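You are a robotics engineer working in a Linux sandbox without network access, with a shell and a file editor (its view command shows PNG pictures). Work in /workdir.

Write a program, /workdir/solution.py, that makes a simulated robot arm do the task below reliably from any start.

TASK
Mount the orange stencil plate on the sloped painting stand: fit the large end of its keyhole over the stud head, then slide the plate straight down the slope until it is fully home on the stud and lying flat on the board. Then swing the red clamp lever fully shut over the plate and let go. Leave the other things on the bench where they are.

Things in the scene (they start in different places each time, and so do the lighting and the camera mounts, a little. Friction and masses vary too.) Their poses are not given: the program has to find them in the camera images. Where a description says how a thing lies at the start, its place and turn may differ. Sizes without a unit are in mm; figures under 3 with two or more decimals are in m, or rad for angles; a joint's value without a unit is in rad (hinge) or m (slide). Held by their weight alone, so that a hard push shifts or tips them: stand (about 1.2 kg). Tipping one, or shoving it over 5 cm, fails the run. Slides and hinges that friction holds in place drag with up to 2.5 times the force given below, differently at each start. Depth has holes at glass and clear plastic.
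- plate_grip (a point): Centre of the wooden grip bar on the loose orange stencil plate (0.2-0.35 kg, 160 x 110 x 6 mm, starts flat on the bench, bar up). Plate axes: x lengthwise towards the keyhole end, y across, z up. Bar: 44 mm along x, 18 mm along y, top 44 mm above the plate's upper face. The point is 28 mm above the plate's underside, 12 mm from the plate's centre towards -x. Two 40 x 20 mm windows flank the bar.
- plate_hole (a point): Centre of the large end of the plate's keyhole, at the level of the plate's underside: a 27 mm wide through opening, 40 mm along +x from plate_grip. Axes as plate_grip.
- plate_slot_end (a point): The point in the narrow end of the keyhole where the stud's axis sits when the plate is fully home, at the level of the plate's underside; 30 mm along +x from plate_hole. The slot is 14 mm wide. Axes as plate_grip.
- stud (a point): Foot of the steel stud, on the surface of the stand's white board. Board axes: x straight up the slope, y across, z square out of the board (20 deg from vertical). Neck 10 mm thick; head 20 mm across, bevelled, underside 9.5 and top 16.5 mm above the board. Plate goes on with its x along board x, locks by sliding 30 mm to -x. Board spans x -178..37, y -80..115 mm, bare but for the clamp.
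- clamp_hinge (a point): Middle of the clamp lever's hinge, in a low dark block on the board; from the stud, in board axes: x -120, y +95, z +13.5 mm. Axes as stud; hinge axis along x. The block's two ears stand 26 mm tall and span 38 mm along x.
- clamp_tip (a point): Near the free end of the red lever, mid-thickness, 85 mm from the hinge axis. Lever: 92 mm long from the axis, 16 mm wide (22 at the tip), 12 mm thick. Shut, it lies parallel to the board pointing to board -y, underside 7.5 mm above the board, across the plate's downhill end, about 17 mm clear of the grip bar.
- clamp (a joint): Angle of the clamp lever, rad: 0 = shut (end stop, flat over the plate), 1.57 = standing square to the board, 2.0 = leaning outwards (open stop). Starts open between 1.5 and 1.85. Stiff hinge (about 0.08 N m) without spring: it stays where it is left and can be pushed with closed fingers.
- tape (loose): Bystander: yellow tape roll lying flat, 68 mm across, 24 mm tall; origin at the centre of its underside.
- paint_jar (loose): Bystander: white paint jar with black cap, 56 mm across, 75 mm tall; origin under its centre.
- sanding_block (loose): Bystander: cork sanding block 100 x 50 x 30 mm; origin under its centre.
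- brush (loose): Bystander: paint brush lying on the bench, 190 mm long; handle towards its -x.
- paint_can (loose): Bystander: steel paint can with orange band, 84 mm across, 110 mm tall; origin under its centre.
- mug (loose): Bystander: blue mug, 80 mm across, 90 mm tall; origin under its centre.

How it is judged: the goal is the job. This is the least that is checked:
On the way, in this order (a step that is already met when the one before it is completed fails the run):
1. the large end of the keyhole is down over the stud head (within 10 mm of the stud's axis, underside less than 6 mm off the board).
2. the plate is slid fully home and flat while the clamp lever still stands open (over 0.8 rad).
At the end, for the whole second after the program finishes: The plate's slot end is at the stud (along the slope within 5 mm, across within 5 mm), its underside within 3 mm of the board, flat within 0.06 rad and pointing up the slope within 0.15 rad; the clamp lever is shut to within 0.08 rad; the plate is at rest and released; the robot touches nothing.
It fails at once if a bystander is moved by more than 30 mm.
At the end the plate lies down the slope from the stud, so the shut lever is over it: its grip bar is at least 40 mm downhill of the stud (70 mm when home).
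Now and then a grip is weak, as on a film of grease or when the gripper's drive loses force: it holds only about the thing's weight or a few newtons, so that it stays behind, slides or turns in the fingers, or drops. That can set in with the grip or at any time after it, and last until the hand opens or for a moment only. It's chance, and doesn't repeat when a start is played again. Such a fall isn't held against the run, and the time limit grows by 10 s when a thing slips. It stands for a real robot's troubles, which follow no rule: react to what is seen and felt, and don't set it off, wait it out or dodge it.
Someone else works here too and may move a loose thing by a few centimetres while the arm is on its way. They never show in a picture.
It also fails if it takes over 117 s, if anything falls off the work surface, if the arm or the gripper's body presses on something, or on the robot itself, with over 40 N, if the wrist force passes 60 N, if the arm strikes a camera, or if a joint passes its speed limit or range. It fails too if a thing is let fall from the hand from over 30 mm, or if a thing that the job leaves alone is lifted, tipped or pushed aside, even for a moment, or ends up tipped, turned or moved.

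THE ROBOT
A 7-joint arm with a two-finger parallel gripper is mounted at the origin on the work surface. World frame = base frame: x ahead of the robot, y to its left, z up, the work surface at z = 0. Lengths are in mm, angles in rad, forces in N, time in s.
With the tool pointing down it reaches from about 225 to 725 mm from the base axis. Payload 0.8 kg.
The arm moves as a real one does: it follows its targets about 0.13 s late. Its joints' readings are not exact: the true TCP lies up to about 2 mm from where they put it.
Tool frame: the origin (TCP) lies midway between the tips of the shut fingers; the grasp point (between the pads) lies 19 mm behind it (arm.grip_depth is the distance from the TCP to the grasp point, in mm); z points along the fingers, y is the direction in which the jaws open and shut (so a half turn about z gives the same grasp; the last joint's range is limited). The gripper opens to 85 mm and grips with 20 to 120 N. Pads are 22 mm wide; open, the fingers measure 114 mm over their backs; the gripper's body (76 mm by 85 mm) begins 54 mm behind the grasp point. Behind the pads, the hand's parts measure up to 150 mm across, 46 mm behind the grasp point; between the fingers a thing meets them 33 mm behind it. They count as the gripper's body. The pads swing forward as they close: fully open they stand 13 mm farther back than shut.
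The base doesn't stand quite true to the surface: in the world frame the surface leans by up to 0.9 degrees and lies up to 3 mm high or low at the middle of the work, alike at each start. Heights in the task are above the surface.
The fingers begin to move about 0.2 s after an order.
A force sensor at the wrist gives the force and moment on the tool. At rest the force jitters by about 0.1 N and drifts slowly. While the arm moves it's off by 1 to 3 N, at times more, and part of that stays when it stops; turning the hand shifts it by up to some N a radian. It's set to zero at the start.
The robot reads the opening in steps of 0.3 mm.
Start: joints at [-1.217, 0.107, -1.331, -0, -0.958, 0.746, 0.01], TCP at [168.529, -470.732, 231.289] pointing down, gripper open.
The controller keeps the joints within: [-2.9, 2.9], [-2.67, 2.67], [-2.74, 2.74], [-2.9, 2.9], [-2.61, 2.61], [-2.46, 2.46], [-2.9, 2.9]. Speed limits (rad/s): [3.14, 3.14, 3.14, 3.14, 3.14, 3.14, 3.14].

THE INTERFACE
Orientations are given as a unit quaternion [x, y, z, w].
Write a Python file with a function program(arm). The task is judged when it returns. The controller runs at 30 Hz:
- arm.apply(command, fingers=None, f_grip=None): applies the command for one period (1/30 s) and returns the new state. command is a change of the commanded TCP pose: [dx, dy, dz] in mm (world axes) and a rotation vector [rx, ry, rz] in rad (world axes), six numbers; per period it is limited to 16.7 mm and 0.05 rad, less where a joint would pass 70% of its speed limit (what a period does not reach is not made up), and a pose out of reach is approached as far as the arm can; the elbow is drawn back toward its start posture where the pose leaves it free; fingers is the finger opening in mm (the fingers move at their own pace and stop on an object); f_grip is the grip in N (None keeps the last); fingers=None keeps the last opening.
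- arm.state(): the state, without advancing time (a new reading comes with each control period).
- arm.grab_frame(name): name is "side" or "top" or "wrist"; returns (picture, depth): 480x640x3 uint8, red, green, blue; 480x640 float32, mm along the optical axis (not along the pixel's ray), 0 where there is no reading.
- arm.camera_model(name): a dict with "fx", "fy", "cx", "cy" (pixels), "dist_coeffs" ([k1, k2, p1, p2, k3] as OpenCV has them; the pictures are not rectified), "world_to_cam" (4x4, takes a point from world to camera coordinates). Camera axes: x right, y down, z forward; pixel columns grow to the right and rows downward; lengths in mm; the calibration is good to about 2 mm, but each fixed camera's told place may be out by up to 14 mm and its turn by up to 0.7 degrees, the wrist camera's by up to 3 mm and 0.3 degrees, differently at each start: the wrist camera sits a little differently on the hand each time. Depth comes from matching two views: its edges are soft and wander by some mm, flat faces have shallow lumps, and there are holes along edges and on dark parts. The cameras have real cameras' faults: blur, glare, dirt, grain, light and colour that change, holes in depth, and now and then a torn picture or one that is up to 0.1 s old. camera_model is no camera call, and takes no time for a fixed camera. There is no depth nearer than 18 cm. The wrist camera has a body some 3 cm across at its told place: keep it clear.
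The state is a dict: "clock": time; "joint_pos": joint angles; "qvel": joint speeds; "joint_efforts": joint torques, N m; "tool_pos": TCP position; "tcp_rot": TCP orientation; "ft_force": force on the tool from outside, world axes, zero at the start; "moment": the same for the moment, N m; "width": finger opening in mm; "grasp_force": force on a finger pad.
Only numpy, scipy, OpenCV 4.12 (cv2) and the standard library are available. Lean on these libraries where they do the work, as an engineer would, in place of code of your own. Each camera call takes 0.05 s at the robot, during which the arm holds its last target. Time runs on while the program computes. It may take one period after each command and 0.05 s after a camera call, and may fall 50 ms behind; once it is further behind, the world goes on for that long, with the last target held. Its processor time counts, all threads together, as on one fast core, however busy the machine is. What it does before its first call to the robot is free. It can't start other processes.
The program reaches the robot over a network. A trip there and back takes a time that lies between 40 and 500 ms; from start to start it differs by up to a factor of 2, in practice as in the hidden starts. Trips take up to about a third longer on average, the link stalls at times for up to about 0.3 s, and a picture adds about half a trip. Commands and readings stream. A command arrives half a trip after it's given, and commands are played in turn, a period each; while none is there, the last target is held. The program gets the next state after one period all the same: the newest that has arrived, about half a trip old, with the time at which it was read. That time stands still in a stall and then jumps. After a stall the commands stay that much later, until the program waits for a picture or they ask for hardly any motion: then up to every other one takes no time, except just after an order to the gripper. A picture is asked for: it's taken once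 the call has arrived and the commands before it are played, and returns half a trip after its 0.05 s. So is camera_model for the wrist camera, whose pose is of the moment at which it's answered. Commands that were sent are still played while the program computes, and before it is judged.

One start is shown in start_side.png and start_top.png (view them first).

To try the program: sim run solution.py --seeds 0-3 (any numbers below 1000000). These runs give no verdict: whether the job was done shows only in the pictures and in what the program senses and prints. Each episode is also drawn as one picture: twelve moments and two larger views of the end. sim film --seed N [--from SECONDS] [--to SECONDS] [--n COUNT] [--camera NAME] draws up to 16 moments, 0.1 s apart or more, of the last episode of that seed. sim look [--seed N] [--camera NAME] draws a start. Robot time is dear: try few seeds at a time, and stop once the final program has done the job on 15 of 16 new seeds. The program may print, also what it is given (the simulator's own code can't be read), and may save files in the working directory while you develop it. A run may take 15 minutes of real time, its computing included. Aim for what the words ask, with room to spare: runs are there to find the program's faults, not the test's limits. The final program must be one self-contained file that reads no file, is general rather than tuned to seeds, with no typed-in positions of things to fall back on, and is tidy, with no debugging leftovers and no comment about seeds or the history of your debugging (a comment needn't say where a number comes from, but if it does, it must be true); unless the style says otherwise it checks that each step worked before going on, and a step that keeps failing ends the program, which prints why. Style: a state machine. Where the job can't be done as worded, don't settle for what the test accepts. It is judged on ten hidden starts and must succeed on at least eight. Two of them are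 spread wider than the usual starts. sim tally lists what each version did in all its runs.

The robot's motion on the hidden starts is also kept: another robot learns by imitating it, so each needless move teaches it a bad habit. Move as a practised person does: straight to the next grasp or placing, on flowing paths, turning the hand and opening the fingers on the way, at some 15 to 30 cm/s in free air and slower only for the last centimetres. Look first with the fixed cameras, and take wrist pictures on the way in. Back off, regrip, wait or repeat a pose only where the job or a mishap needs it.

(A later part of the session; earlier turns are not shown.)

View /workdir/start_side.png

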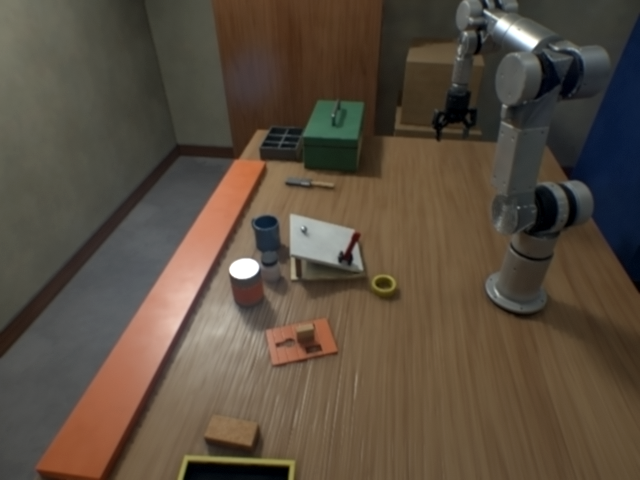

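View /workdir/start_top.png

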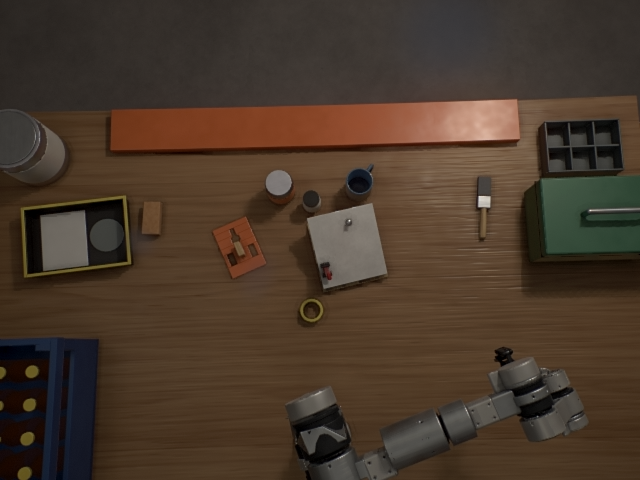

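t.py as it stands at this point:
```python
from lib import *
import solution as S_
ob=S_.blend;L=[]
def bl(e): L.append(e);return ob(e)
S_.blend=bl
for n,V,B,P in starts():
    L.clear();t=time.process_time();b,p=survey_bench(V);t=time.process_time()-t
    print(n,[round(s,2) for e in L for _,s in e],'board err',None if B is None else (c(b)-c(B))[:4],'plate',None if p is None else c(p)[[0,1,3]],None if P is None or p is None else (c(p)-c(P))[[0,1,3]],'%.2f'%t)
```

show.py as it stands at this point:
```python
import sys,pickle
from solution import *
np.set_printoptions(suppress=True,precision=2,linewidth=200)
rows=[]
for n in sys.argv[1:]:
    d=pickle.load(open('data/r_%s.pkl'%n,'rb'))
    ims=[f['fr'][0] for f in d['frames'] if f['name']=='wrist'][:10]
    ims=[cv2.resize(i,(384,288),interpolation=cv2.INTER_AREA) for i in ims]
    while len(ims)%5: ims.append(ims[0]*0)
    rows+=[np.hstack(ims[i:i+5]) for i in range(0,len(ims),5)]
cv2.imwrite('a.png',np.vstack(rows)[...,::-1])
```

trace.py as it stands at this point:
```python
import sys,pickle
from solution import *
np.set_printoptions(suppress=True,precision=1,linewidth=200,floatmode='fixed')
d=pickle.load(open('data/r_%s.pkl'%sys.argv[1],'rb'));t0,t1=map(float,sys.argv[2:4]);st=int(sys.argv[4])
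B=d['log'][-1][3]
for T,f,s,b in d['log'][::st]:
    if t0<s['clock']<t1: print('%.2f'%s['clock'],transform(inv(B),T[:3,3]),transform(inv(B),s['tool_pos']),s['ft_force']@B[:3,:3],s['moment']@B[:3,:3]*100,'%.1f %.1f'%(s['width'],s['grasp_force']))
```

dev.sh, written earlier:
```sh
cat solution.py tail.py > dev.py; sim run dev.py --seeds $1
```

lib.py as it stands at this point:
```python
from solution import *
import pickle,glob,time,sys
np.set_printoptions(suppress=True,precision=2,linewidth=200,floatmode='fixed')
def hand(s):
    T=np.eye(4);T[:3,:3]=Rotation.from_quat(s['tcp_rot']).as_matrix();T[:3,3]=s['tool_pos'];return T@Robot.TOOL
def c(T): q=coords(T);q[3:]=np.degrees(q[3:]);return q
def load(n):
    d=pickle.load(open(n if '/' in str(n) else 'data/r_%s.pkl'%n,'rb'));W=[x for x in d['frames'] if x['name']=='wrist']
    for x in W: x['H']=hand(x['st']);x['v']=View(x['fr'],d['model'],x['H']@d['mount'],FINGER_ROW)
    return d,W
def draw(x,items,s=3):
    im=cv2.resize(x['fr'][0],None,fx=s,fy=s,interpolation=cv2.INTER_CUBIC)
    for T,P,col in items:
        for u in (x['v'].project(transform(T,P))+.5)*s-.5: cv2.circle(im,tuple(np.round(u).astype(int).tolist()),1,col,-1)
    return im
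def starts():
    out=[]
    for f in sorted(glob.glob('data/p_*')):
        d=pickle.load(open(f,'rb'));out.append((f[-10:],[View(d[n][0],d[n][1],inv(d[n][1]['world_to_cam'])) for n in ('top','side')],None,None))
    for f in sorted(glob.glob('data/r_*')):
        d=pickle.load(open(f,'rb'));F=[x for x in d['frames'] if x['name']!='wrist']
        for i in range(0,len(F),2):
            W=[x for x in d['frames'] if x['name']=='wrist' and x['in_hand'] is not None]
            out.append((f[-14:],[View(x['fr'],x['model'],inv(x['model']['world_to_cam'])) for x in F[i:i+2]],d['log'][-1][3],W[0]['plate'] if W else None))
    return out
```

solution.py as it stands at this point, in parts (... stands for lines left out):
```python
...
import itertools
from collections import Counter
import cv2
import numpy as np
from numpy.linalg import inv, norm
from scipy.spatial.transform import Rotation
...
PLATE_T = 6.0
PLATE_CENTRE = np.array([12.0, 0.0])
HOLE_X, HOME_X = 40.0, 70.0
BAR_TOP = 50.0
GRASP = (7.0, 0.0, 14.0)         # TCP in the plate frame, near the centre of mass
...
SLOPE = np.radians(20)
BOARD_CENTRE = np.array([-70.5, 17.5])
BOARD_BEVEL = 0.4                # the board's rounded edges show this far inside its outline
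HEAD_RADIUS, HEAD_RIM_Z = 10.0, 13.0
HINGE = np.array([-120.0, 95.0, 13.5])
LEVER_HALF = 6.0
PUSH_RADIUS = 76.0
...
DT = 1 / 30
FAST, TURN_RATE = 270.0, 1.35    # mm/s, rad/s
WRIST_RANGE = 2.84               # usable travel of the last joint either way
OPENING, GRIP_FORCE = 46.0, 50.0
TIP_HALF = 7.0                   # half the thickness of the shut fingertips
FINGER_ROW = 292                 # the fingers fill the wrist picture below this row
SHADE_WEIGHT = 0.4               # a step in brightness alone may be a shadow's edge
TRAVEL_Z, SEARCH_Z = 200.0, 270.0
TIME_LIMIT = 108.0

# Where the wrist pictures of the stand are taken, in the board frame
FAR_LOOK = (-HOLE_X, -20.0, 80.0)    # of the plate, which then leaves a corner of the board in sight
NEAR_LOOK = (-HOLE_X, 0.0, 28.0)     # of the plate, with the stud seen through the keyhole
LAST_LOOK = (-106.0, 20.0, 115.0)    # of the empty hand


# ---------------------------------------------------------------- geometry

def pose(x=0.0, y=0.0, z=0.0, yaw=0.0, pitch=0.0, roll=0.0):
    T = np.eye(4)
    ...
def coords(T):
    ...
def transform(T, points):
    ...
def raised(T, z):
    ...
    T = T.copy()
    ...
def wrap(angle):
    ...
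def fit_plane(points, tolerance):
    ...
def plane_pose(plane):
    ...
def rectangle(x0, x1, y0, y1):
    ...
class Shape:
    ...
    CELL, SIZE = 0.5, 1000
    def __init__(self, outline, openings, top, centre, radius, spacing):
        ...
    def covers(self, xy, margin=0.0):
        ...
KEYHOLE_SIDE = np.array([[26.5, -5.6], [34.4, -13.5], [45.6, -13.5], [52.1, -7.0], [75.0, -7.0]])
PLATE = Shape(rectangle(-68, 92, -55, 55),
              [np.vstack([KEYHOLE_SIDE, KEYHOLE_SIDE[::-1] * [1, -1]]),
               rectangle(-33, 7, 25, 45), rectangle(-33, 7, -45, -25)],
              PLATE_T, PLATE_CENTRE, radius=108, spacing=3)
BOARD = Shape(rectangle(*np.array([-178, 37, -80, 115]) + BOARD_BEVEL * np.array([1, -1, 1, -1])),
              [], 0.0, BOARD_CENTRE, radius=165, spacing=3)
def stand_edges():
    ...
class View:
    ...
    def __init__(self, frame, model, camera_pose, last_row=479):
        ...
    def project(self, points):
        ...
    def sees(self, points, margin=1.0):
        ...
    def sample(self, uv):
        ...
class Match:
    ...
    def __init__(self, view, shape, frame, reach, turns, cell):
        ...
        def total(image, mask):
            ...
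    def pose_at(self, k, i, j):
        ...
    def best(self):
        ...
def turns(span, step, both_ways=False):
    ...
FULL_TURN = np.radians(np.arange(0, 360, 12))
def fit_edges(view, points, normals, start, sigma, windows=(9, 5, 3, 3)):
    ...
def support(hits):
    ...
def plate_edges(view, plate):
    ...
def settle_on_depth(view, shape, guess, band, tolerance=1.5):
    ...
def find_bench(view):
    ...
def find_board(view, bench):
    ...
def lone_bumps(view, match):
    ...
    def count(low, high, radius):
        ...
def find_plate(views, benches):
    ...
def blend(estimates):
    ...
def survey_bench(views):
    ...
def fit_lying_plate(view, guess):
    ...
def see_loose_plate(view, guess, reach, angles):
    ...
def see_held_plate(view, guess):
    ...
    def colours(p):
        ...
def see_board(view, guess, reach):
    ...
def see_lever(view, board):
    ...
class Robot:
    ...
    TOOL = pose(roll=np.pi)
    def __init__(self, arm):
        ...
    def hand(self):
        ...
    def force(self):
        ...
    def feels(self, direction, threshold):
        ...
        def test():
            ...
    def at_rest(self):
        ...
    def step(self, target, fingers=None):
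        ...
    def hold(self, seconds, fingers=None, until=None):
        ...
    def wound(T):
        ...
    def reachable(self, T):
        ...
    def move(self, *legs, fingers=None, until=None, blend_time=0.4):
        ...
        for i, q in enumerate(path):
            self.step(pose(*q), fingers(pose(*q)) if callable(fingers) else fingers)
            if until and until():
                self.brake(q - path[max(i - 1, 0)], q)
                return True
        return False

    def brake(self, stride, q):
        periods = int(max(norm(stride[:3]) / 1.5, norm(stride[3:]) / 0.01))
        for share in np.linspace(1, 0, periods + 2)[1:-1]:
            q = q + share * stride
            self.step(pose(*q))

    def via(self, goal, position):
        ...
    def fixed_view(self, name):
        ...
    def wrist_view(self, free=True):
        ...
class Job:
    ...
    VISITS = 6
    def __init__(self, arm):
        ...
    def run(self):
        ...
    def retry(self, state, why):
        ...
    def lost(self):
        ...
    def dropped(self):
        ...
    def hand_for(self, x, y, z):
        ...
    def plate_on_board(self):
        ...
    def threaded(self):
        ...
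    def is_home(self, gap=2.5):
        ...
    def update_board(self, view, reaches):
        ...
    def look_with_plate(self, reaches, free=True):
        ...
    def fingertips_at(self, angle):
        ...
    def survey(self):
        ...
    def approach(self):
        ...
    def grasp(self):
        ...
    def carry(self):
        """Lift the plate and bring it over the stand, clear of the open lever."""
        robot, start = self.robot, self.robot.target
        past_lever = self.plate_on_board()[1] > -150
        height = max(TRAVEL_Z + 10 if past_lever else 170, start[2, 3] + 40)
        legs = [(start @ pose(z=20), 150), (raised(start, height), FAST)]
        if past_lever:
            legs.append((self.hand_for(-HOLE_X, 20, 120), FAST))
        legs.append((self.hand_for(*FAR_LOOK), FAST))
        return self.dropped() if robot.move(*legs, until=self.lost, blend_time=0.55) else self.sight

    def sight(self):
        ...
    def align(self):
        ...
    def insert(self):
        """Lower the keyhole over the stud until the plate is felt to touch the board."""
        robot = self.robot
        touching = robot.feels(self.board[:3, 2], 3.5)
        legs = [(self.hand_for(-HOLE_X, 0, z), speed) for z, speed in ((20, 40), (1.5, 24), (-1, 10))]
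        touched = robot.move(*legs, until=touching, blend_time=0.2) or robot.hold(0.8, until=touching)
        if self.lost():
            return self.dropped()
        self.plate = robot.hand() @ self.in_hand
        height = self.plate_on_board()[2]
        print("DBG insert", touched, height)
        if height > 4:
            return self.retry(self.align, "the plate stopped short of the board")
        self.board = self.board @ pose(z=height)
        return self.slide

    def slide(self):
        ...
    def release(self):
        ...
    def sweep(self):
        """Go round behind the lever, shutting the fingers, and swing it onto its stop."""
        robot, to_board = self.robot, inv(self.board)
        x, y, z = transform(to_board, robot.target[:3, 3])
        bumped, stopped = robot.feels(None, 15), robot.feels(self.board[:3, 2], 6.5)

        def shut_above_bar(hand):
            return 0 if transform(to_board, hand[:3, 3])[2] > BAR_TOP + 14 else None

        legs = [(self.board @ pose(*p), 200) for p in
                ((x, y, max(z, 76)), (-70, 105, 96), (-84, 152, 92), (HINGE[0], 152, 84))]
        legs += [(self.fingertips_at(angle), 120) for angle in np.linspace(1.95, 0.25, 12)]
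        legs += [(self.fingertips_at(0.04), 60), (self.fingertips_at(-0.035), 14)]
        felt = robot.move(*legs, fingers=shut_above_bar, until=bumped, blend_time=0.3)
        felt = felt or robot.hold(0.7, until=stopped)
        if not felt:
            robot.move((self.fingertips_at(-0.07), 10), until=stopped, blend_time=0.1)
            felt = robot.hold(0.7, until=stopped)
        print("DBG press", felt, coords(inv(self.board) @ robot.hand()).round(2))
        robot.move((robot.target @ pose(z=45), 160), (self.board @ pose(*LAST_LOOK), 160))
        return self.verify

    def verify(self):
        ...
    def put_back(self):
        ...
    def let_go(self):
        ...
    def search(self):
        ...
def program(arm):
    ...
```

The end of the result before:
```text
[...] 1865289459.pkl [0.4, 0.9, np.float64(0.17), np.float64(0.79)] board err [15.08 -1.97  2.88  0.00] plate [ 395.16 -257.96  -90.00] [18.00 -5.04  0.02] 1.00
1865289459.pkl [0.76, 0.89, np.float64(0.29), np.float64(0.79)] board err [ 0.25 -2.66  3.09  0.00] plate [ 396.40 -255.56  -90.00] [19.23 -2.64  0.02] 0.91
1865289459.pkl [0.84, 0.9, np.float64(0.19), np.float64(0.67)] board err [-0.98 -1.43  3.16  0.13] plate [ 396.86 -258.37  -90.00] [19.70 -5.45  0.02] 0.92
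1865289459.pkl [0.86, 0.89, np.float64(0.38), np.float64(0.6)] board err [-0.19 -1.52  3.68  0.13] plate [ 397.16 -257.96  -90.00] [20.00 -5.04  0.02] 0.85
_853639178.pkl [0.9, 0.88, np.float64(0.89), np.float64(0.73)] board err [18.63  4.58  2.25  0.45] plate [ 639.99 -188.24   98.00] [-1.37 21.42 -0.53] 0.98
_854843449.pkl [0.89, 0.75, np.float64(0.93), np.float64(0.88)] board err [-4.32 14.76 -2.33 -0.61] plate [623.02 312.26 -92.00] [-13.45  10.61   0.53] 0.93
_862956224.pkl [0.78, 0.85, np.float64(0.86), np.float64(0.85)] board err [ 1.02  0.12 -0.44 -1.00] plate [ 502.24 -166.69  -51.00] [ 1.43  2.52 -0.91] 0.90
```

```bash
cd /workdir; mkdir -p old; mv data/r_* old/; sed -i "s#glob.glob('data/r_\*')#glob.glob('[do]*/r_*')#" lib.py; sh dev.sh 11-22 > out.txt; grep -vE ' s  (survey|approach|grasp|carry|sight|align|insert|slide|release|sweep|verify)$|drawn' out.txt | sed 's/(forces smoothed.*limit)//'
```

```text
seed 11: ran (30.24 s, 0.72 s of it while the program computed)
  peaks : {'wrist_N': 11.19, 'joint_speed': 0.27}
  printed:
    DBG insert True 0.8460548994659547
    DBG slide True [-7.0147e+01 -3.9800e-01  9.3800e-01 -3.0000e-03  1.1000e-02 -0.0000e+00] [2.99822315 0.77519497 3.62008078]
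    DBG press True [-120.23   26.88   19.72    0.      0.      0.  ]
    DBG verify [-6.7037e+01 -4.0900e-01  7.0200e-01 -3.0000e-03 -1.0000e-03  5.0000e-03] 0.01157069361561637
             the plate has left its place
    DBG press True [-119.73   26.92   19.42    0.     -0.      0.  ]
    DBG verify [-6.9628e+01 -2.5700e-01  7.1000e-01 -5.0000e-03  1.0000e-03  4.0000e-03] 0.012578653713734376
    Done: the plate is home on the stud and the clamp is shut.
    data/r_2306899778.pkl
seed 12: ran (25.1 s, 0.42 s of it while the program computed)
  peaks : {'wrist_N': 13.33, 'joint_speed': 0.24}
  printed:
    DBG insert True -0.03016490079750156
    DBG slide True [-7.0319e+01  8.2000e-02  3.6500e-01 -1.0000e-03 -0.0000e+00 -1.0000e-03] [ 0.16403902 -0.21476388 -1.9202928 ]
    DBG press True [-119.4    26.28   16.25   -0.      0.     -0.  ]
    DBG verify [-6.9737e+01  4.0300e-01  9.2600e-01 -4.0000e-03 -1.0000e-03  3.0000e-03] 0.014911718263933019
    Done: the plate is home on the stud and the clamp is shut.
    data/r_2283841416.pkl
seed 13: ran (24.31 s, 0.58 s of it while the program computed)
  peaks : {'wrist_N': 10.16, 'joint_speed': 0.22}; upsets: ['plate was moved 32 mm at 4.7 s']
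  printed:
    DBG insert True 0.7107886110791668
    DBG slide True [-6.8597e+01 -7.4800e-01  8.3800e-01 -2.0000e-03 -4.0000e-03 -2.0000e-03] [ 0.94379851 -0.77375283  4.8753537 ]
    DBG press True [-119.5    25.27   17.34   -0.     -0.      0.  ]
    DBG verify [-6.9968e+01 -1.2220e+00 -9.0000e-02 -2.0000e-03  2.0000e-03  8.0000e-03] 0.0033976224709318255
    Done: the plate is home on the stud and the clamp is shut.
    data/r_2286802174.pkl
seed 14: ran (23.49 s, 0.47 s of it while the program computed)
  peaks : {'wrist_N': 8.54, 'joint_speed': 0.69}
  printed:
    DBG insert True 0.6214955684842067
    DBG slide True [-7.0639e+01  1.9000e-01  3.7800e-01 -6.0000e-03  5.0000e-03 -2.0000e-03] [8.64588267e-01 3.15822549e-03 5.15376120e+00]
    DBG press True [-120.67   25.77   17.57    0.      0.     -0.  ]
    DBG verify [-6.9777e+01 -1.1500e-01  1.8900e-01 -2.0000e-03 -1.0000e-03  3.0000e-03] 0.003200479584093861
    Done: the plate is home on the stud and the clamp is shut.
    data/r_2280172723.pkl
seed 15: ran (26.17 s, 0.43 s of it while the program computed)
  peaks : {'wrist_N': 13.36, 'joint_speed': 0.7}
  printed:
    DBG insert True 1.3888732317639167
    DBG slide True [-7.0413e+01  4.3000e-02  8.8800e-01  6.0000e-03 -5.0000e-03  0.0000e+00] [ 1.37659901 -0.40029987  3.13128771]
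    DBG press True [-120.13   26.65   16.34    0.     -0.      0.  ]
    DBG verify [-6.9927e+01 -1.7000e-01 -2.6700e-01  8.0000e-03 -1.0000e-03  5.0000e-03] -0.005657932929581923
    Done: the plate is home on the stud and the clamp is shut.
    data/r_2341199029.pkl
seed 16: ran (25.63 s, 0.54 s of it while the program computed)
  peaks : {'wrist_N': 18.42, 'joint_speed': 0.69}; upsets: ['plate was moved 20 mm at 4.6 s']
  printed:
    DBG insert True 0.7485416890547896
    DBG slide True [-7.0189e+01 -2.4100e-01  4.8600e-01  1.0000e-03 -8.0000e-03 -3.0000e-03] [3.07101847 0.46610093 5.07367389]
    DBG press True [-120.6    26.22   16.51   -0.     -0.     -0.  ]
    DBG verify [-6.9879e+01 -2.5700e-01  4.4800e-01 -1.0000e-03 -0.0000e+00 -1.0000e-03] 0.002742824818337175
    Done: the plate is home on the stud and the clamp is shut.
    data/r_2341438051.pkl
seed 17: ran (25.22 s, 0.54 s of it while the program computed)
  peaks : {'wrist_N': 15.54, 'joint_speed': 0.35}
  printed:
    DBG insert True 0.7289132128568667
    DBG slide True [-7.0205e+01 -5.9100e-01  9.5500e-01 -1.0000e-03 -5.0000e-03  1.0000e-03] [-0.82577071 -0.47093622 -2.13374699]
    DBG press True [-119.75   25.85   16.39    0.      0.      0.  ]
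    DBG verify [-7.0027e+01 -8.4400e-01 -2.5100e-01  1.0000e-03 -2.0000e-03  2.0000e-03] -0.004466900402152269
    Done: the plate is home on the stud and the clamp is shut.
    data/r_2345924945.pkl
seed 18: ran (25.12 s, 0.52 s of it while the program computed)
  peaks : {'wrist_N': 17.67, 'joint_speed': 0.66}; upsets: ['plate was moved 35 mm at 4.9 s']
  printed:
    DBG insert True 1.4681939880742334
    DBG slide True [-7.0364e+01 -8.9000e-02  1.5530e+00 -1.0000e-03 -5.0000e-03 -2.0000e-03] [ 2.48169686 -0.81549195  4.39573133]
    DBG press True [-120.18   26.08   16.18    0.     -0.     -0.  ]
    DBG verify [-6.9905e+01 -1.6000e-01  1.2470e+00 -0.0000e+00 -1.0000e-03  1.0000e-03] 0.01862462098602303
    Done: the plate is home on the stud and the clamp is shut.
    data/r_2364799845.pkl
seed 19: ran (26.53 s, 0.42 s of it while the program computed)
  peaks : {'wrist_N': 12.64, 'joint_speed': 0.28}
  printed:
    DBG insert True 1.0814596397026435
    DBG slide True [-7.0246e+01  4.4000e-02  7.5800e-01  2.0000e-03 -6.0000e-03 -0.0000e+00] [2.20466333 0.20420161 2.41642916]
    DBG press True [-119.84   26.53   18.49    0.      0.      0.  ]
    DBG verify [-6.9881e+01  7.6000e-02  5.7900e-01 -1.0000e-03 -1.0000e-03  2.0000e-03] 0.007593646059498539
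    Done: the plate is home on the stud and the clamp is shut.
    data/r_2404379890.pkl
seed 20: ran (25.44 s, 0.41 s of it while the program computed)
  peaks : {'wrist_N': 12.9, 'joint_speed': 0.34}; upsets: ['plate was moved 26 mm at 4.2 s']
  printed:
    DBG insert True 1.427594541281806
    DBG slide True [-7.0483e+01  3.1300e-01  1.6120e+00 -4.0000e-03 -0.0000e+00  0.0000e+00] [-0.40197344 -1.23311282 -0.7971626 ]
    DBG press True [-119.36   25.34   16.7     0.     -0.     -0.  ]
    DBG verify [-6.9727e+01 -1.4600e-01  5.4200e-01 -0.0000e+00  1.0000e-03 -0.0000e+00] 0.007918898554492345
    Done: the plate is home on the stud and the clamp is shut.
    data/r_2400720822.pkl
seed 21: ran (23.24 s, 0.56 s of it while the program computed)
  peaks : {'wrist_N': 7.53, 'joint_speed': 0.43}
  printed:
    DBG insert True 1.1995913943401177
    DBG slide True [-7.0375e+01 -4.5800e-01  1.1180e+00 -2.0000e-03 -0.0000e+00  1.0000e-03] [0.23633692 0.15002278 1.72069219]
    DBG press True [-119.06   26.06   18.      0.      0.      0.  ]
    DBG verify [-6.9834e+01 -4.2500e-01  5.7500e-01 -2.0000e-03 -0.0000e+00  3.0000e-03] 0.006139698633523543
    Done: the plate is home on the stud and the clamp is shut.
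    data/r_2403852952.pkl
seed 22: ran (23.73 s, 0.52 s of it while the program computed)
  peaks : {'wrist_N': 14.08, 'joint_speed': 0.4}
  printed:
    DBG insert True 0.6003475748282199
    DBG slide True [-7.0587e+01 -1.9000e-02  6.4800e-01 -1.0000e-03  3.0000e-03  0.0000e+00] [ 1.36974592  0.1041093  -3.36162368]
    DBG press True [-119.72   26.53   19.24    0.      0.      0.  ]
    DBG verify [-6.9581e+01  1.8200e-01  1.1970e+00 -4.0000e-03 -0.0000e+00  2.0000e-03] 0.017749793292598157
    Done: the plate is home on the stud and the clamp is shut.
    data/r_2425830351.pkl
12 run
```

```bash
cd /workdir; cat > t.py <<'E'
from lib import *
import re
d,W=load(2306899778)
x=W[4];v=x['v'];g=x['board']@pose(-70)
p=fit_lying_plate(v,g);v.screen=p;b=see_board(v,x['board'],0);print(c(inv(x['board'])@p),c(inv(x['board'])@b))
cv2.imwrite('a.png',draw(x,[(p,plate_edges(v,p)[0],(0,255,0)),(b,stand_edges()[0],(0,0,255))])[:950,450:1750,::-1])
for blk in open('out.txt').read().split('seed ')[1:]:
    m=re.search(r'r_(\d+)',blk)
    if not m: continue
    d,W=load(m[1]);u=re.search(r'mm at ([\d.]+) s',blk)
    q7=max(abs(s['joint_pos'][6]) for _,_,s,_ in d['log'])
    o=[blk[:2],'q7 %.2f'%q7,'minforce %.0f'%min(s['grasp_force'] for _,_,s,_ in d['log'][W[0]['i']+70:W[3]['i']])]
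    if u:
        s=min((l[2] for l in d['log']),key=lambda s:abs(s['clock']-float(u[1])))
        o+=['moved: dist %.0f'%norm(s['tool_pos']-W[0]['plate'][:3,3]-[0,0,28]),'look at %.1f vs %s'%(W[0]['st']['clock'],u[1])]
    o+=['align err',c(inv(W[3]['board'])@W[3]['plate'])[:2],c(inv(W[2]['board'])@W[3]['board'])[:3]]
    print(*o)
E
python3 t.py
```

View /workdir/a.png

```text
[-67.99  -1.52   1.43   0.22  -0.05   0.27] [-0.96 -0.64  0.72  0.41  0.00 -0.01]
11 q7 1.35 minforce 49 align err [-39.48   1.23] [-1.55 -0.51 -0.51]
12 q7 0.93 minforce 51 align err [-39.58   0.22] [-0.06  0.90 -0.85]
13 q7 0.64 minforce 51 moved: dist 242 look at 6.0 vs 4.7 align err [-40.27   0.07] [-0.12  0.75  1.07]
14 q7 2.17 minforce 51 align err [-40.66   0.27] [-0.24  0.40  1.26]
15 q7 2.84 minforce 51 align err [-40.11   0.57] [0.58 0.28 3.68]
16 q7 2.81 minforce 50 moved: dist 242 look at 6.0 vs 4.6 align err [-40.81   0.17] [-0.03  1.00  1.45]
17 q7 1.88 minforce 51 align err [-39.17  -0.06] [0.94 0.13 2.89]
18 q7 2.36 minforce 51 moved: dist 182 look at 5.8 vs 4.9 align err [-40.69  -0.02] [0.08 1.02 1.53]
19 q7 0.60 minforce 50 align err [-40.17   0.09] [-1.16  1.08  0.95]
20 q7 2.11 minforce 50 moved: dist 247 look at 5.6 vs 4.2 align err [-39.59   0.09] [0.06 0.21 1.71]
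21 q7 2.06 minforce 51 align err [-38.85   0.55] [-0.99 -0.06  1.04]
22 q7 2.78 minforce 51 align err [-39.26  -0.35] [-0.30  0.99 -0.44]
```

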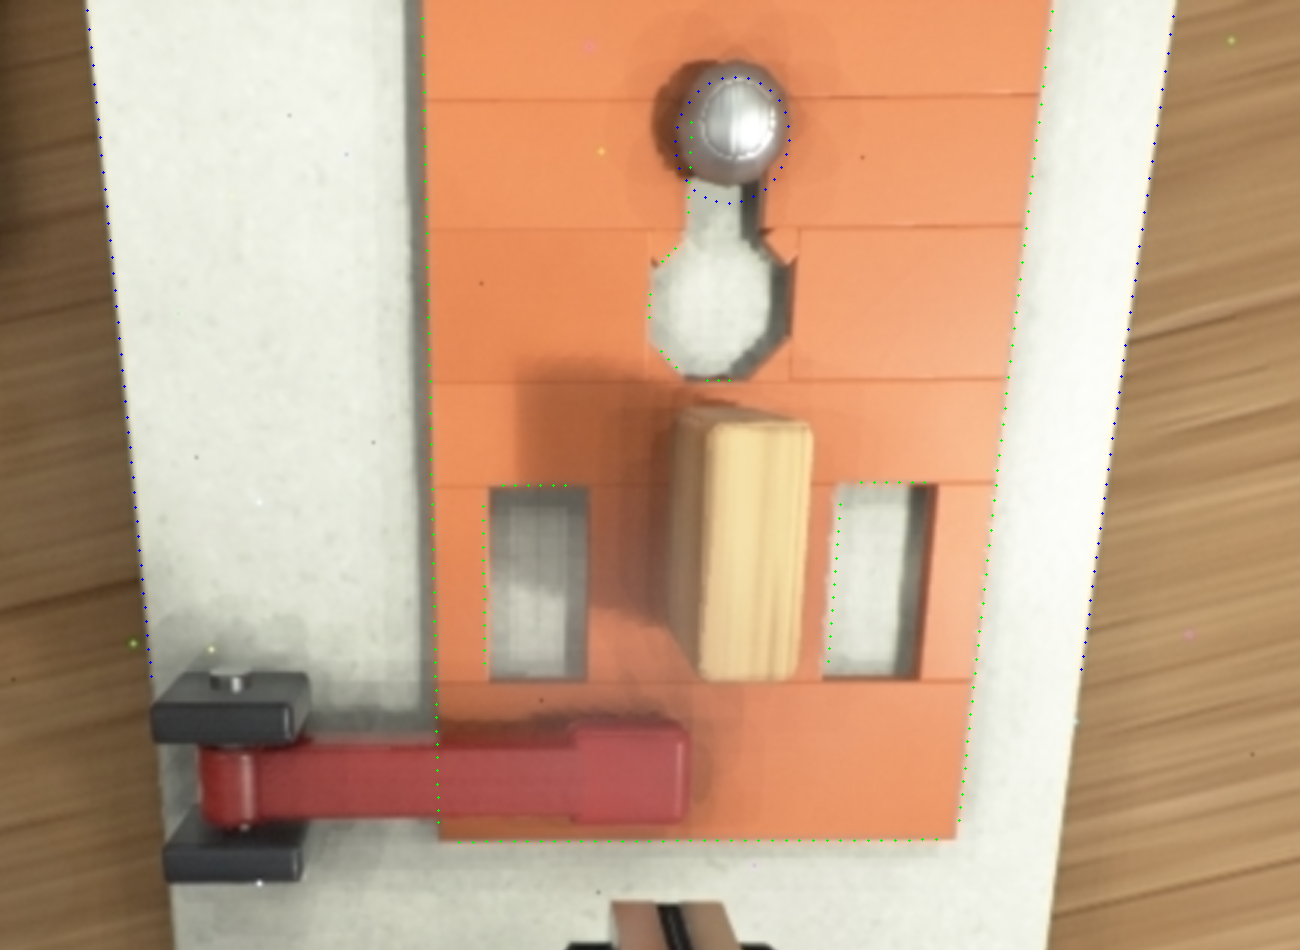

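```bash
cd /workdir; python3 - <<'E'
s=open('solution.py').read()
def rep(a,b):
    global s
    assert s.count(a)==1,(s.count(a),a)
    s=s.replace(a,b)
def between(a,b,new):
    global s
    i=s.index(a);j=s.index(b,i);s=s[:i]+new+s[j:]
rep("LAST_LOOK = (-106.0, 20.0, 115.0)    # of the empty hand","LAST_LOOK = (-92.0, 20.0, 175.0)     # of the empty hand, seeing from the lever to the top edge")
rep("robot.move((robot.target @ pose(z=45), 160), (self.board @ pose(*LAST_LOOK), 160))","robot.move((robot.target @ pose(z=50), 180), (self.board @ pose(*LAST_LOOK), 220))")
rep('''    def brake(self''','''    def land(self, contact, deeper):
        """Wait for the contact that the last move should have made, else creep on to deeper."""
        return (self.hold(0.7, until=contact)
                or self.move((deeper, 10), until=contact, blend_time=0.1)
                or self.hold(0.7, until=contact))

    def brake(self''')
rep('''        touched = robot.move(*legs, until=touching, blend_time=0.2) or robot.hold(0.8, until=touching)
''','''        touched = (robot.move(*legs, until=touching, blend_time=0.2)
                   or robot.land(touching, self.hand_for(-HOLE_X, 0, -4)))
''')
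between("        felt = robot.move(*legs, fingers=shut",'''        print("DBG press"''','''        felt = robot.move(*legs, fingers=shut_above_bar, until=bumped, blend_time=0.3)
        if not felt:
            felt = robot.land(stopped, self.fingertips_at(-0.08))
''')
rep("self.fingertips_at(-0.035), 14","self.fingertips_at(-0.05), 14")
rep("TRAVEL_Z + 10 if past_lever","TRAVEL_Z + 20 if past_lever")
rep("self.hand_for(-HOLE_X, 20, 120)","self.hand_for(-HOLE_X, 20, 130)")
open('solution.py','w').write(s)
E
cat > skew.py <<'E'

_g=Job.grasp
def grasp(self):
    if self.in_hand is None:
        true=self.plate
        self.plate=true@pose(0,0,32)@pose(*%s)@pose(0,0,-32)
        r=_g(self); self.picked_from=true; return r
    return _g(self)
Job.grasp=grasp
E
mk(){ python3 -c "
import sys
open('devs.py','w').write(open('solution.py').read()+open('tail.py').read()+open('skew.py').read()%sys.argv[1])" "$2"; sim run devs.py --seeds $1; }
(cat solution.py tail.py; echo "WRIST_RANGE=2.44") > devw.py; sim run devw.py --seeds 22
mk 23 "(0,0,14,0,0.25,0)"; mk 24 "(-6,0,20,0,-0.22,0)"
```

```text
seed 22: ran (23.33 s, 0.36 s of it while the program computed)
  peaks (forces smoothed over 0.04 s; joint_speed as a share of its limit): {'wrist_N': 20.73, 'joint_speed': 0.5}
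  printed:
      0.1 s  survey
      1.2 s  approach
      5.3 s  grasp
      7.0 s  carry
     10.5 s  sight
     11.1 s  align
     12.4 s  insert
    DBG insert True 0.609703702395791
     14.1 s  slide
    DBG slide True [-7.0578e+01 -1.2100e-01  6.0700e-01 -2.0000e-03  3.0000e-03 -0.0000e+00] [ 1.35029297 -0.08447075 -1.364779  ]
     16.1 s  release
     16.6 s  sweep
    DBG press True [-119.73   26.51   19.31    0.      0.      0.  ]
     21.3 s  verify
    DBG verify [-7.0398e+01  7.2000e-02  1.3570e+00 -3.0000e-03  2.0000e-03  3.0000e-03] 0.02365329332762659
    Done: the plate is home on the stud and the clamp is shut.
    data/r_2540768553.pkl
seed 22 drawn, picture: /workdir/pics/film_37_22.png
1 run
seed 23: ran (23.53 s, 0.57 s of it while the program computed)
  peaks (forces smoothed over 0.04 s; joint_speed as a share of its limit): {'wrist_N': 13.73, 'joint_speed': 0.39}; upsets: ['plate was moved 27 mm at 3.1 s']
  printed:
      0.1 s  survey
      1.4 s  approach
      4.7 s  grasp
      6.4 s  carry
      9.3 s  sight
     10.1 s  align
     11.4 s  insert
    DBG insert True 0.3542545846565872
     13.1 s  slide
    DBG slide True [-6.8733e+01 -3.4300e-01  3.5500e-01 -4.0000e-03  4.0000e-03  1.0000e-03] [-1.27335436  1.12672454  0.69414292]
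     15.2 s  release
     15.7 s  sweep
    DBG press True [-119.17   25.94   15.93    0.      0.      0.  ]
     21.4 s  verify
    DBG verify [-7.0892e+01 -6.3800e-01 -1.2700e-01 -1.0000e-03 -2.0000e-03  2.0000e-03] -0.001987283077473273
    Done: the plate is home on the stud and the clamp is shut.
    data/r_2599970849.pkl
seed 23 drawn, picture: /workdir/pics/film_38_23.png
1 run
seed 24: ran (36.28 s, 1.02 s of it while the program computed)
  peaks (forces smoothed over 0.04 s; joint_speed as a share of its limit): {'wrist_N': 17.9, 'joint_speed': 0.69}; upsets: ['plate was moved 35 mm at 4.9 s']
  printed:
      0.2 s  survey
      1.9 s  approach
             the plate is not where it was expected
      7.5 s  search
      9.8 s  approach
     11.9 s  grasp
     13.8 s  carry
             the plate slipped out of the fingers
     14.8 s  let_go
     14.9 s  approach
     16.8 s  grasp
     18.7 s  carry
     21.9 s  sight
     22.8 s  align
     24.3 s  insert
    DBG insert True 0.4084662437592783
     26.1 s  slide
    DBG slide True [-7.0371e+01  8.6000e-01  4.8600e-01 -8.0000e-03  3.0000e-03 -1.0000e-03] [ 1.94285593 -0.33763057  4.7308209 ]
     28.3 s  release
     29.0 s  sweep
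    DBG press True [-119.88   26.89   19.13   -0.      0.     -0.  ]
     33.9 s  verify
    DBG verify [-7.0838e+01  7.2400e-01  3.8000e-02 -8.0000e-03  1.0000e-03  1.0000e-03] 0.0001368383893108195
    Done: the plate is home on the stud and the clamp is shut.
    data/r_2691723583.pkl
seed 24 drawn, picture: /workdir/pics/film_39_24.png
1 run
```

```bash
cd /workdir; python3 show.py 2691723583 2599970849 2540768553; python3 trace.py 2540768553 18.5 21.4 3
```

View /workdir/a.png

```text
18.60 [-120.0   81.3   86.4] [-118.8  120.2   87.6] [1.8 1.2 0.5] [23.3 14.1 -0.8] -0.0 0.5
18.70 [-120.0   70.1   82.2] [-119.2  108.5   89.8] [0.4 0.0 0.0] [24.2 25.1 -0.9] -0.0 0.5
18.80 [-120.0   59.7   76.3] [-119.6   96.9   90.0] [1.9 1.5 0.0] [26.3 19.0 -2.3] -0.0 0.5
18.90 [-120.0   50.4   68.9] [-119.8   85.1   88.2] [ 0.6  0.6 -1.3] [26.1 21.3 -2.9] -0.0 0.5
19.00 [-120.0   42.3   60.1] [-120.0   73.9   84.6] [0.2 0.4 0.7] [27.6 21.8 -2.8] -0.0 0.5
19.10 [-120.0   35.8   50.2] [-120.2   63.4   79.4] [ 1.6 -0.3  0.4] [25.0 18.9 -1.3] -0.0 0.5
19.20 [-120.0   31.1   40.5] [-120.2   53.4   72.4] [-0.2  1.1  1.8] [18.9 29.9 -3.4] -0.0 0.6
19.30 [-120.0   28.7   33.1] [-120.3   44.3   63.5] [-0.2 -0.2  2.3] [-0.6 40.1 -2.6] -0.0 0.6
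19.40 [-120.0   27.4   27.3] [-120.1   37.1   53.4] [-0.8 -0.2  0.3] [-7.2 39.4 -2.3] 0.0 0.6
19.50 [-120.0   26.5   22.9] [-120.1   31.9   43.1] [ 0.1 -0.9  1.4] [-14.0  35.4  -2.7] 0.0 0.5
19.60 [-120.0   26.2   20.9] [-120.0   29.1   34.9] [-0.0 -1.1  1.7] [-14.9  36.2  -3.7] 0.0 0.5
19.70 [-120.0   26.1   19.4] [-119.9   27.8   28.7] [-0.3 -1.1  2.1] [-12.3  39.7  -2.9] 0.0 0.5
19.80 [-120.0   26.0   18.0] [-119.9   27.0   23.9] [-0.4 -0.5  0.3] [-8.4 34.9 -2.3] 0.0 0.4
19.90 [-120.0   25.9   16.7] [-119.9   26.7   21.3] [ 0.1 -0.6  0.7] [-5.7 40.0 -4.4] 0.0 0.4
20.00 [-120.0   25.8   15.9] [-119.8   26.5   19.8] [-0.8 -0.7  0.8] [-0.2 42.5 -3.8] 0.0 0.4
20.10 [-120.0   25.8   15.7] [-119.7   26.5   19.4] [-2.2  0.1  8.3] [15.6 74.4 -2.5] 0.0 4.2
20.20 [-120.0   25.8   15.7] [-119.7   26.5   19.2] [-3.4  1.1 15.1] [ 34.7 100.5  -2.1] 0.0 7.6
20.30 [-120.0   25.8   17.9] [-119.7   26.5   19.2] [-4.4  1.4 18.9] [ 41.6 118.7  -1.6] 0.0 9.4
20.40 [-120.0   25.8   26.9] [-119.7   26.5   19.1] [-4.7  1.7 20.0] [ 44.1 126.9  -1.0] 0.0 10.0
20.50 [-119.9   25.8   42.8] [-119.7   26.5   19.1] [-4.7  1.7 20.0] [ 44.1 127.4  -2.0] 0.0 10.0
20.60 [-118.9   25.6   61.4] [-119.7   26.5   19.3] [-3.5  1.5 11.8] [ 43.6 106.6  -2.9] 0.0 6.0
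20.70 [-115.6   24.9   81.3] [-118.7   25.7   23.3] [ 0.5 -0.0 -1.3] [-0.8 26.9 -2.9] 0.0 0.0
20.80 [-110.6   23.9  102.4] [-118.4   26.6   37.5] [ 0.4 -0.6 -1.5] [ 1.4 23.6 -2.5] 0.0 0.0
20.90 [-105.2   22.7  123.6] [-117.5   26.3   55.3] [-1.0  1.0 -0.7] [-0.1 27.3 -3.1] 0.0 0.0
21.00 [-99.7  21.6 144.8] [-114.4   25.7   75.1] [-0.5 -0.5 -1.0] [ 2.3 27.1 -2.2] 0.0 0.0
21.10 [-95.1  20.6 162.9] [-110.3   24.6   96.0] [ 0.3 -0.6 -3.2] [ 2.7 25.6 -2.2] 0.0 0.0
21.20 [-92.6  20.1 172.7] [-104.5   23.3  117.5] [ 1.4 -0.7 -1.2] [ 1.9 24.7 -1.9] 0.0 0.0
21.30 [-92.0  20.0 175.0] [-99.2  22.2 138.7] [ 0.8  0.9 -1.5] [ 1.2 25.1 -3.8] 0.0 0.0
```

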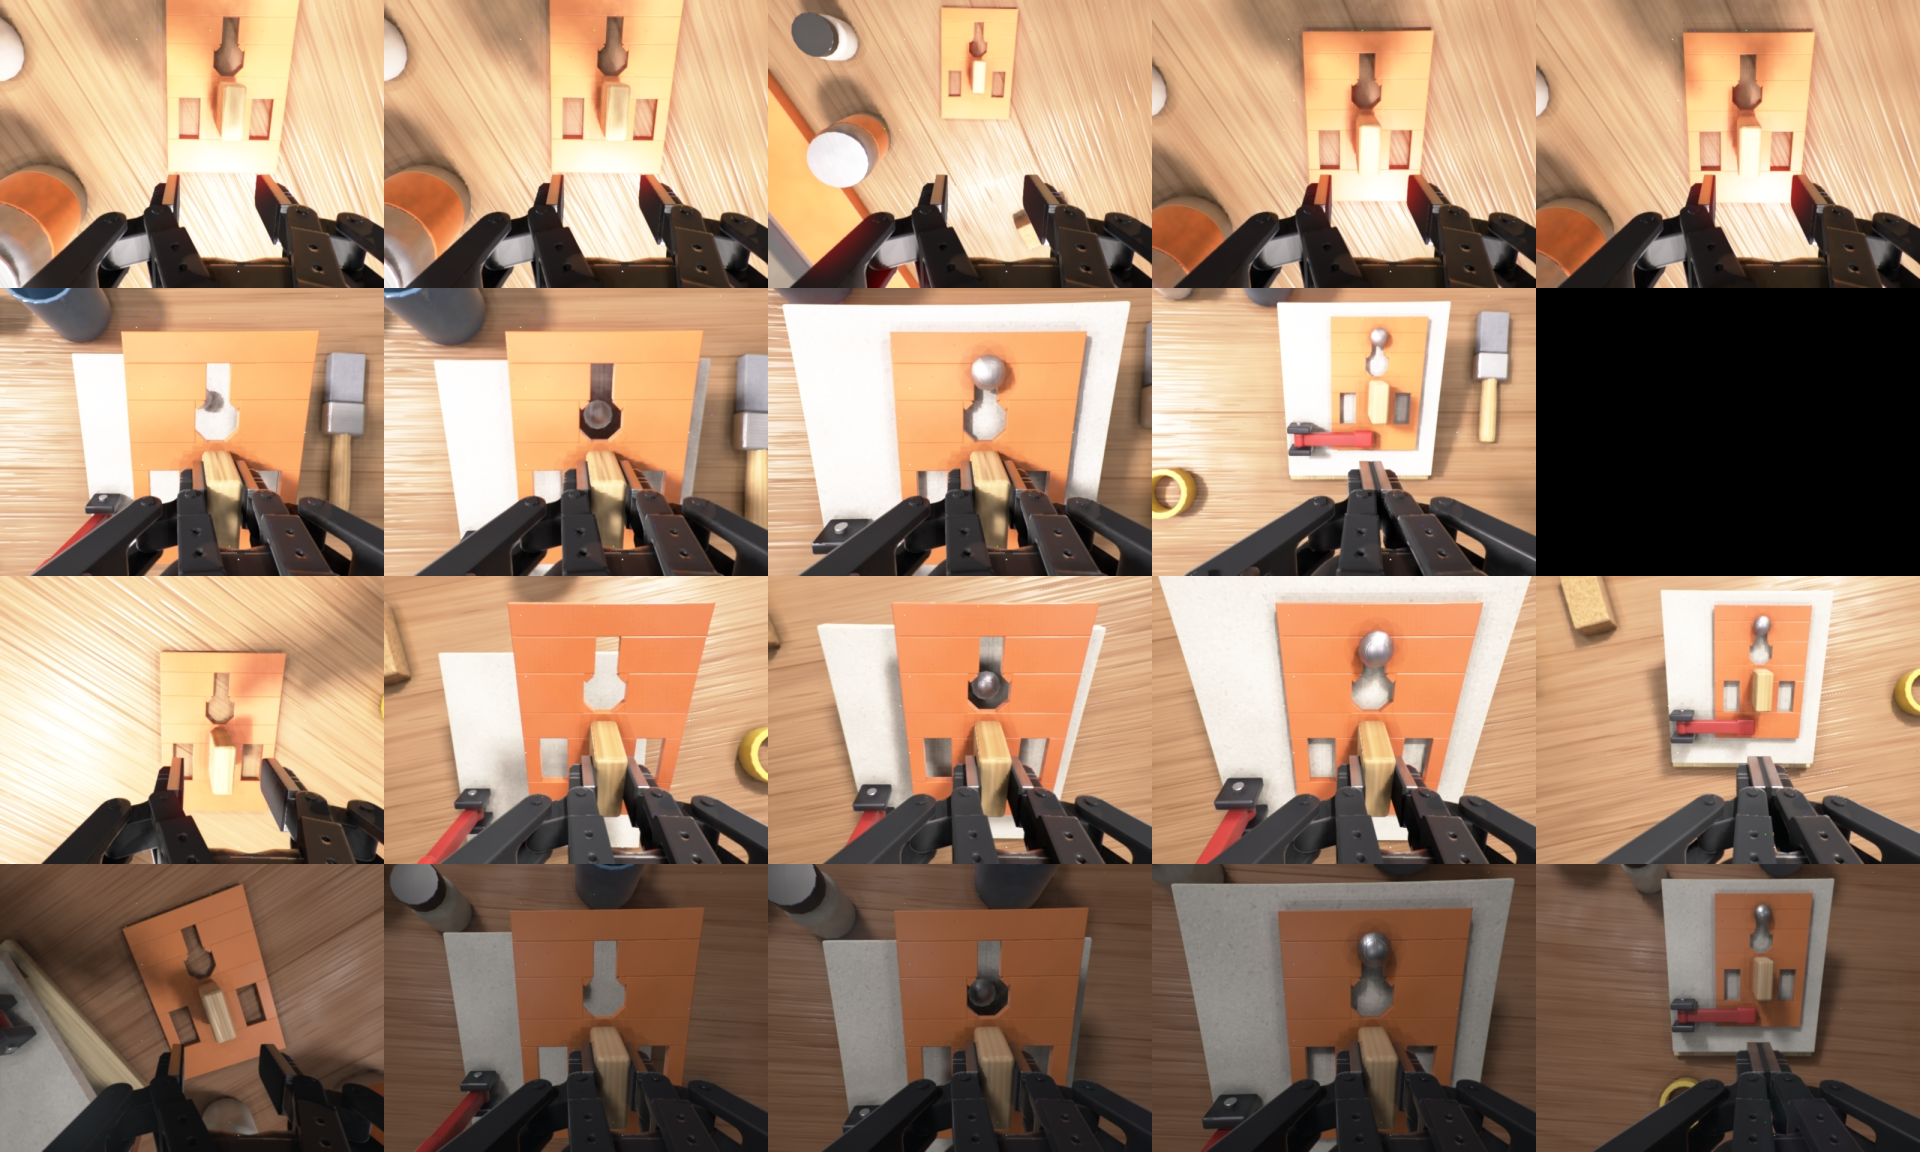

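```bash
cd /workdir; cat > t.py <<'E'
from lib import *
d,W=load(2691723583);o=[]
for x in W[:2]:
    v=x['v'];g=x['plate']
    p,s=Match(v, PLATE, g, 70, turns(30,6,True), 4.0).best();print(c(p),s)
    l=settle_on_depth(v,PLATE,p,45);print(c(l))
    p,s=Match(v, PLATE, l, 16, turns(8, 2, True), 2.5).best();print(c(p),s)
    l=settle_on_depth(v,PLATE,p,5);P,N=plate_edges(v,l)
    r,h=fit_edges(v,P,N,l,(5,5,.15,.1,.002,.002));print(c(r),support(h),np.nansum(h))
    o.append(draw(x,[(r,P[h==1],(0,160,0)),(r,P[h==0],(0,0,255))],2)[:700,300:1200])
cv2.imwrite('a.png',np.hstack(o)[...,::-1])
E
python3 t.py
```

View /workdir/a.png

```text
[650.73 199.19  -0.00  34.00   0.00   0.00] 0.34647291898727417
[650.25 198.77  -6.24  34.00   6.06  -0.82]
[650.33 216.41  -7.51  36.01   6.09  -0.60] 0.37775444984436035
[650.21 216.50  -7.46  38.71   6.46  -1.03] 0.3125 5.0
[650.73 199.19  -0.00  34.00   0.00   0.00] 0.3228888213634491
[650.26 198.76  -5.45  34.00   5.97  -0.93]
[650.82 198.14  -5.45  25.96   5.78  -1.75] 0.365170955657959
[653.39 197.83  -5.43  22.82   5.28  -1.11] 0.3684210526315789 7.0
```

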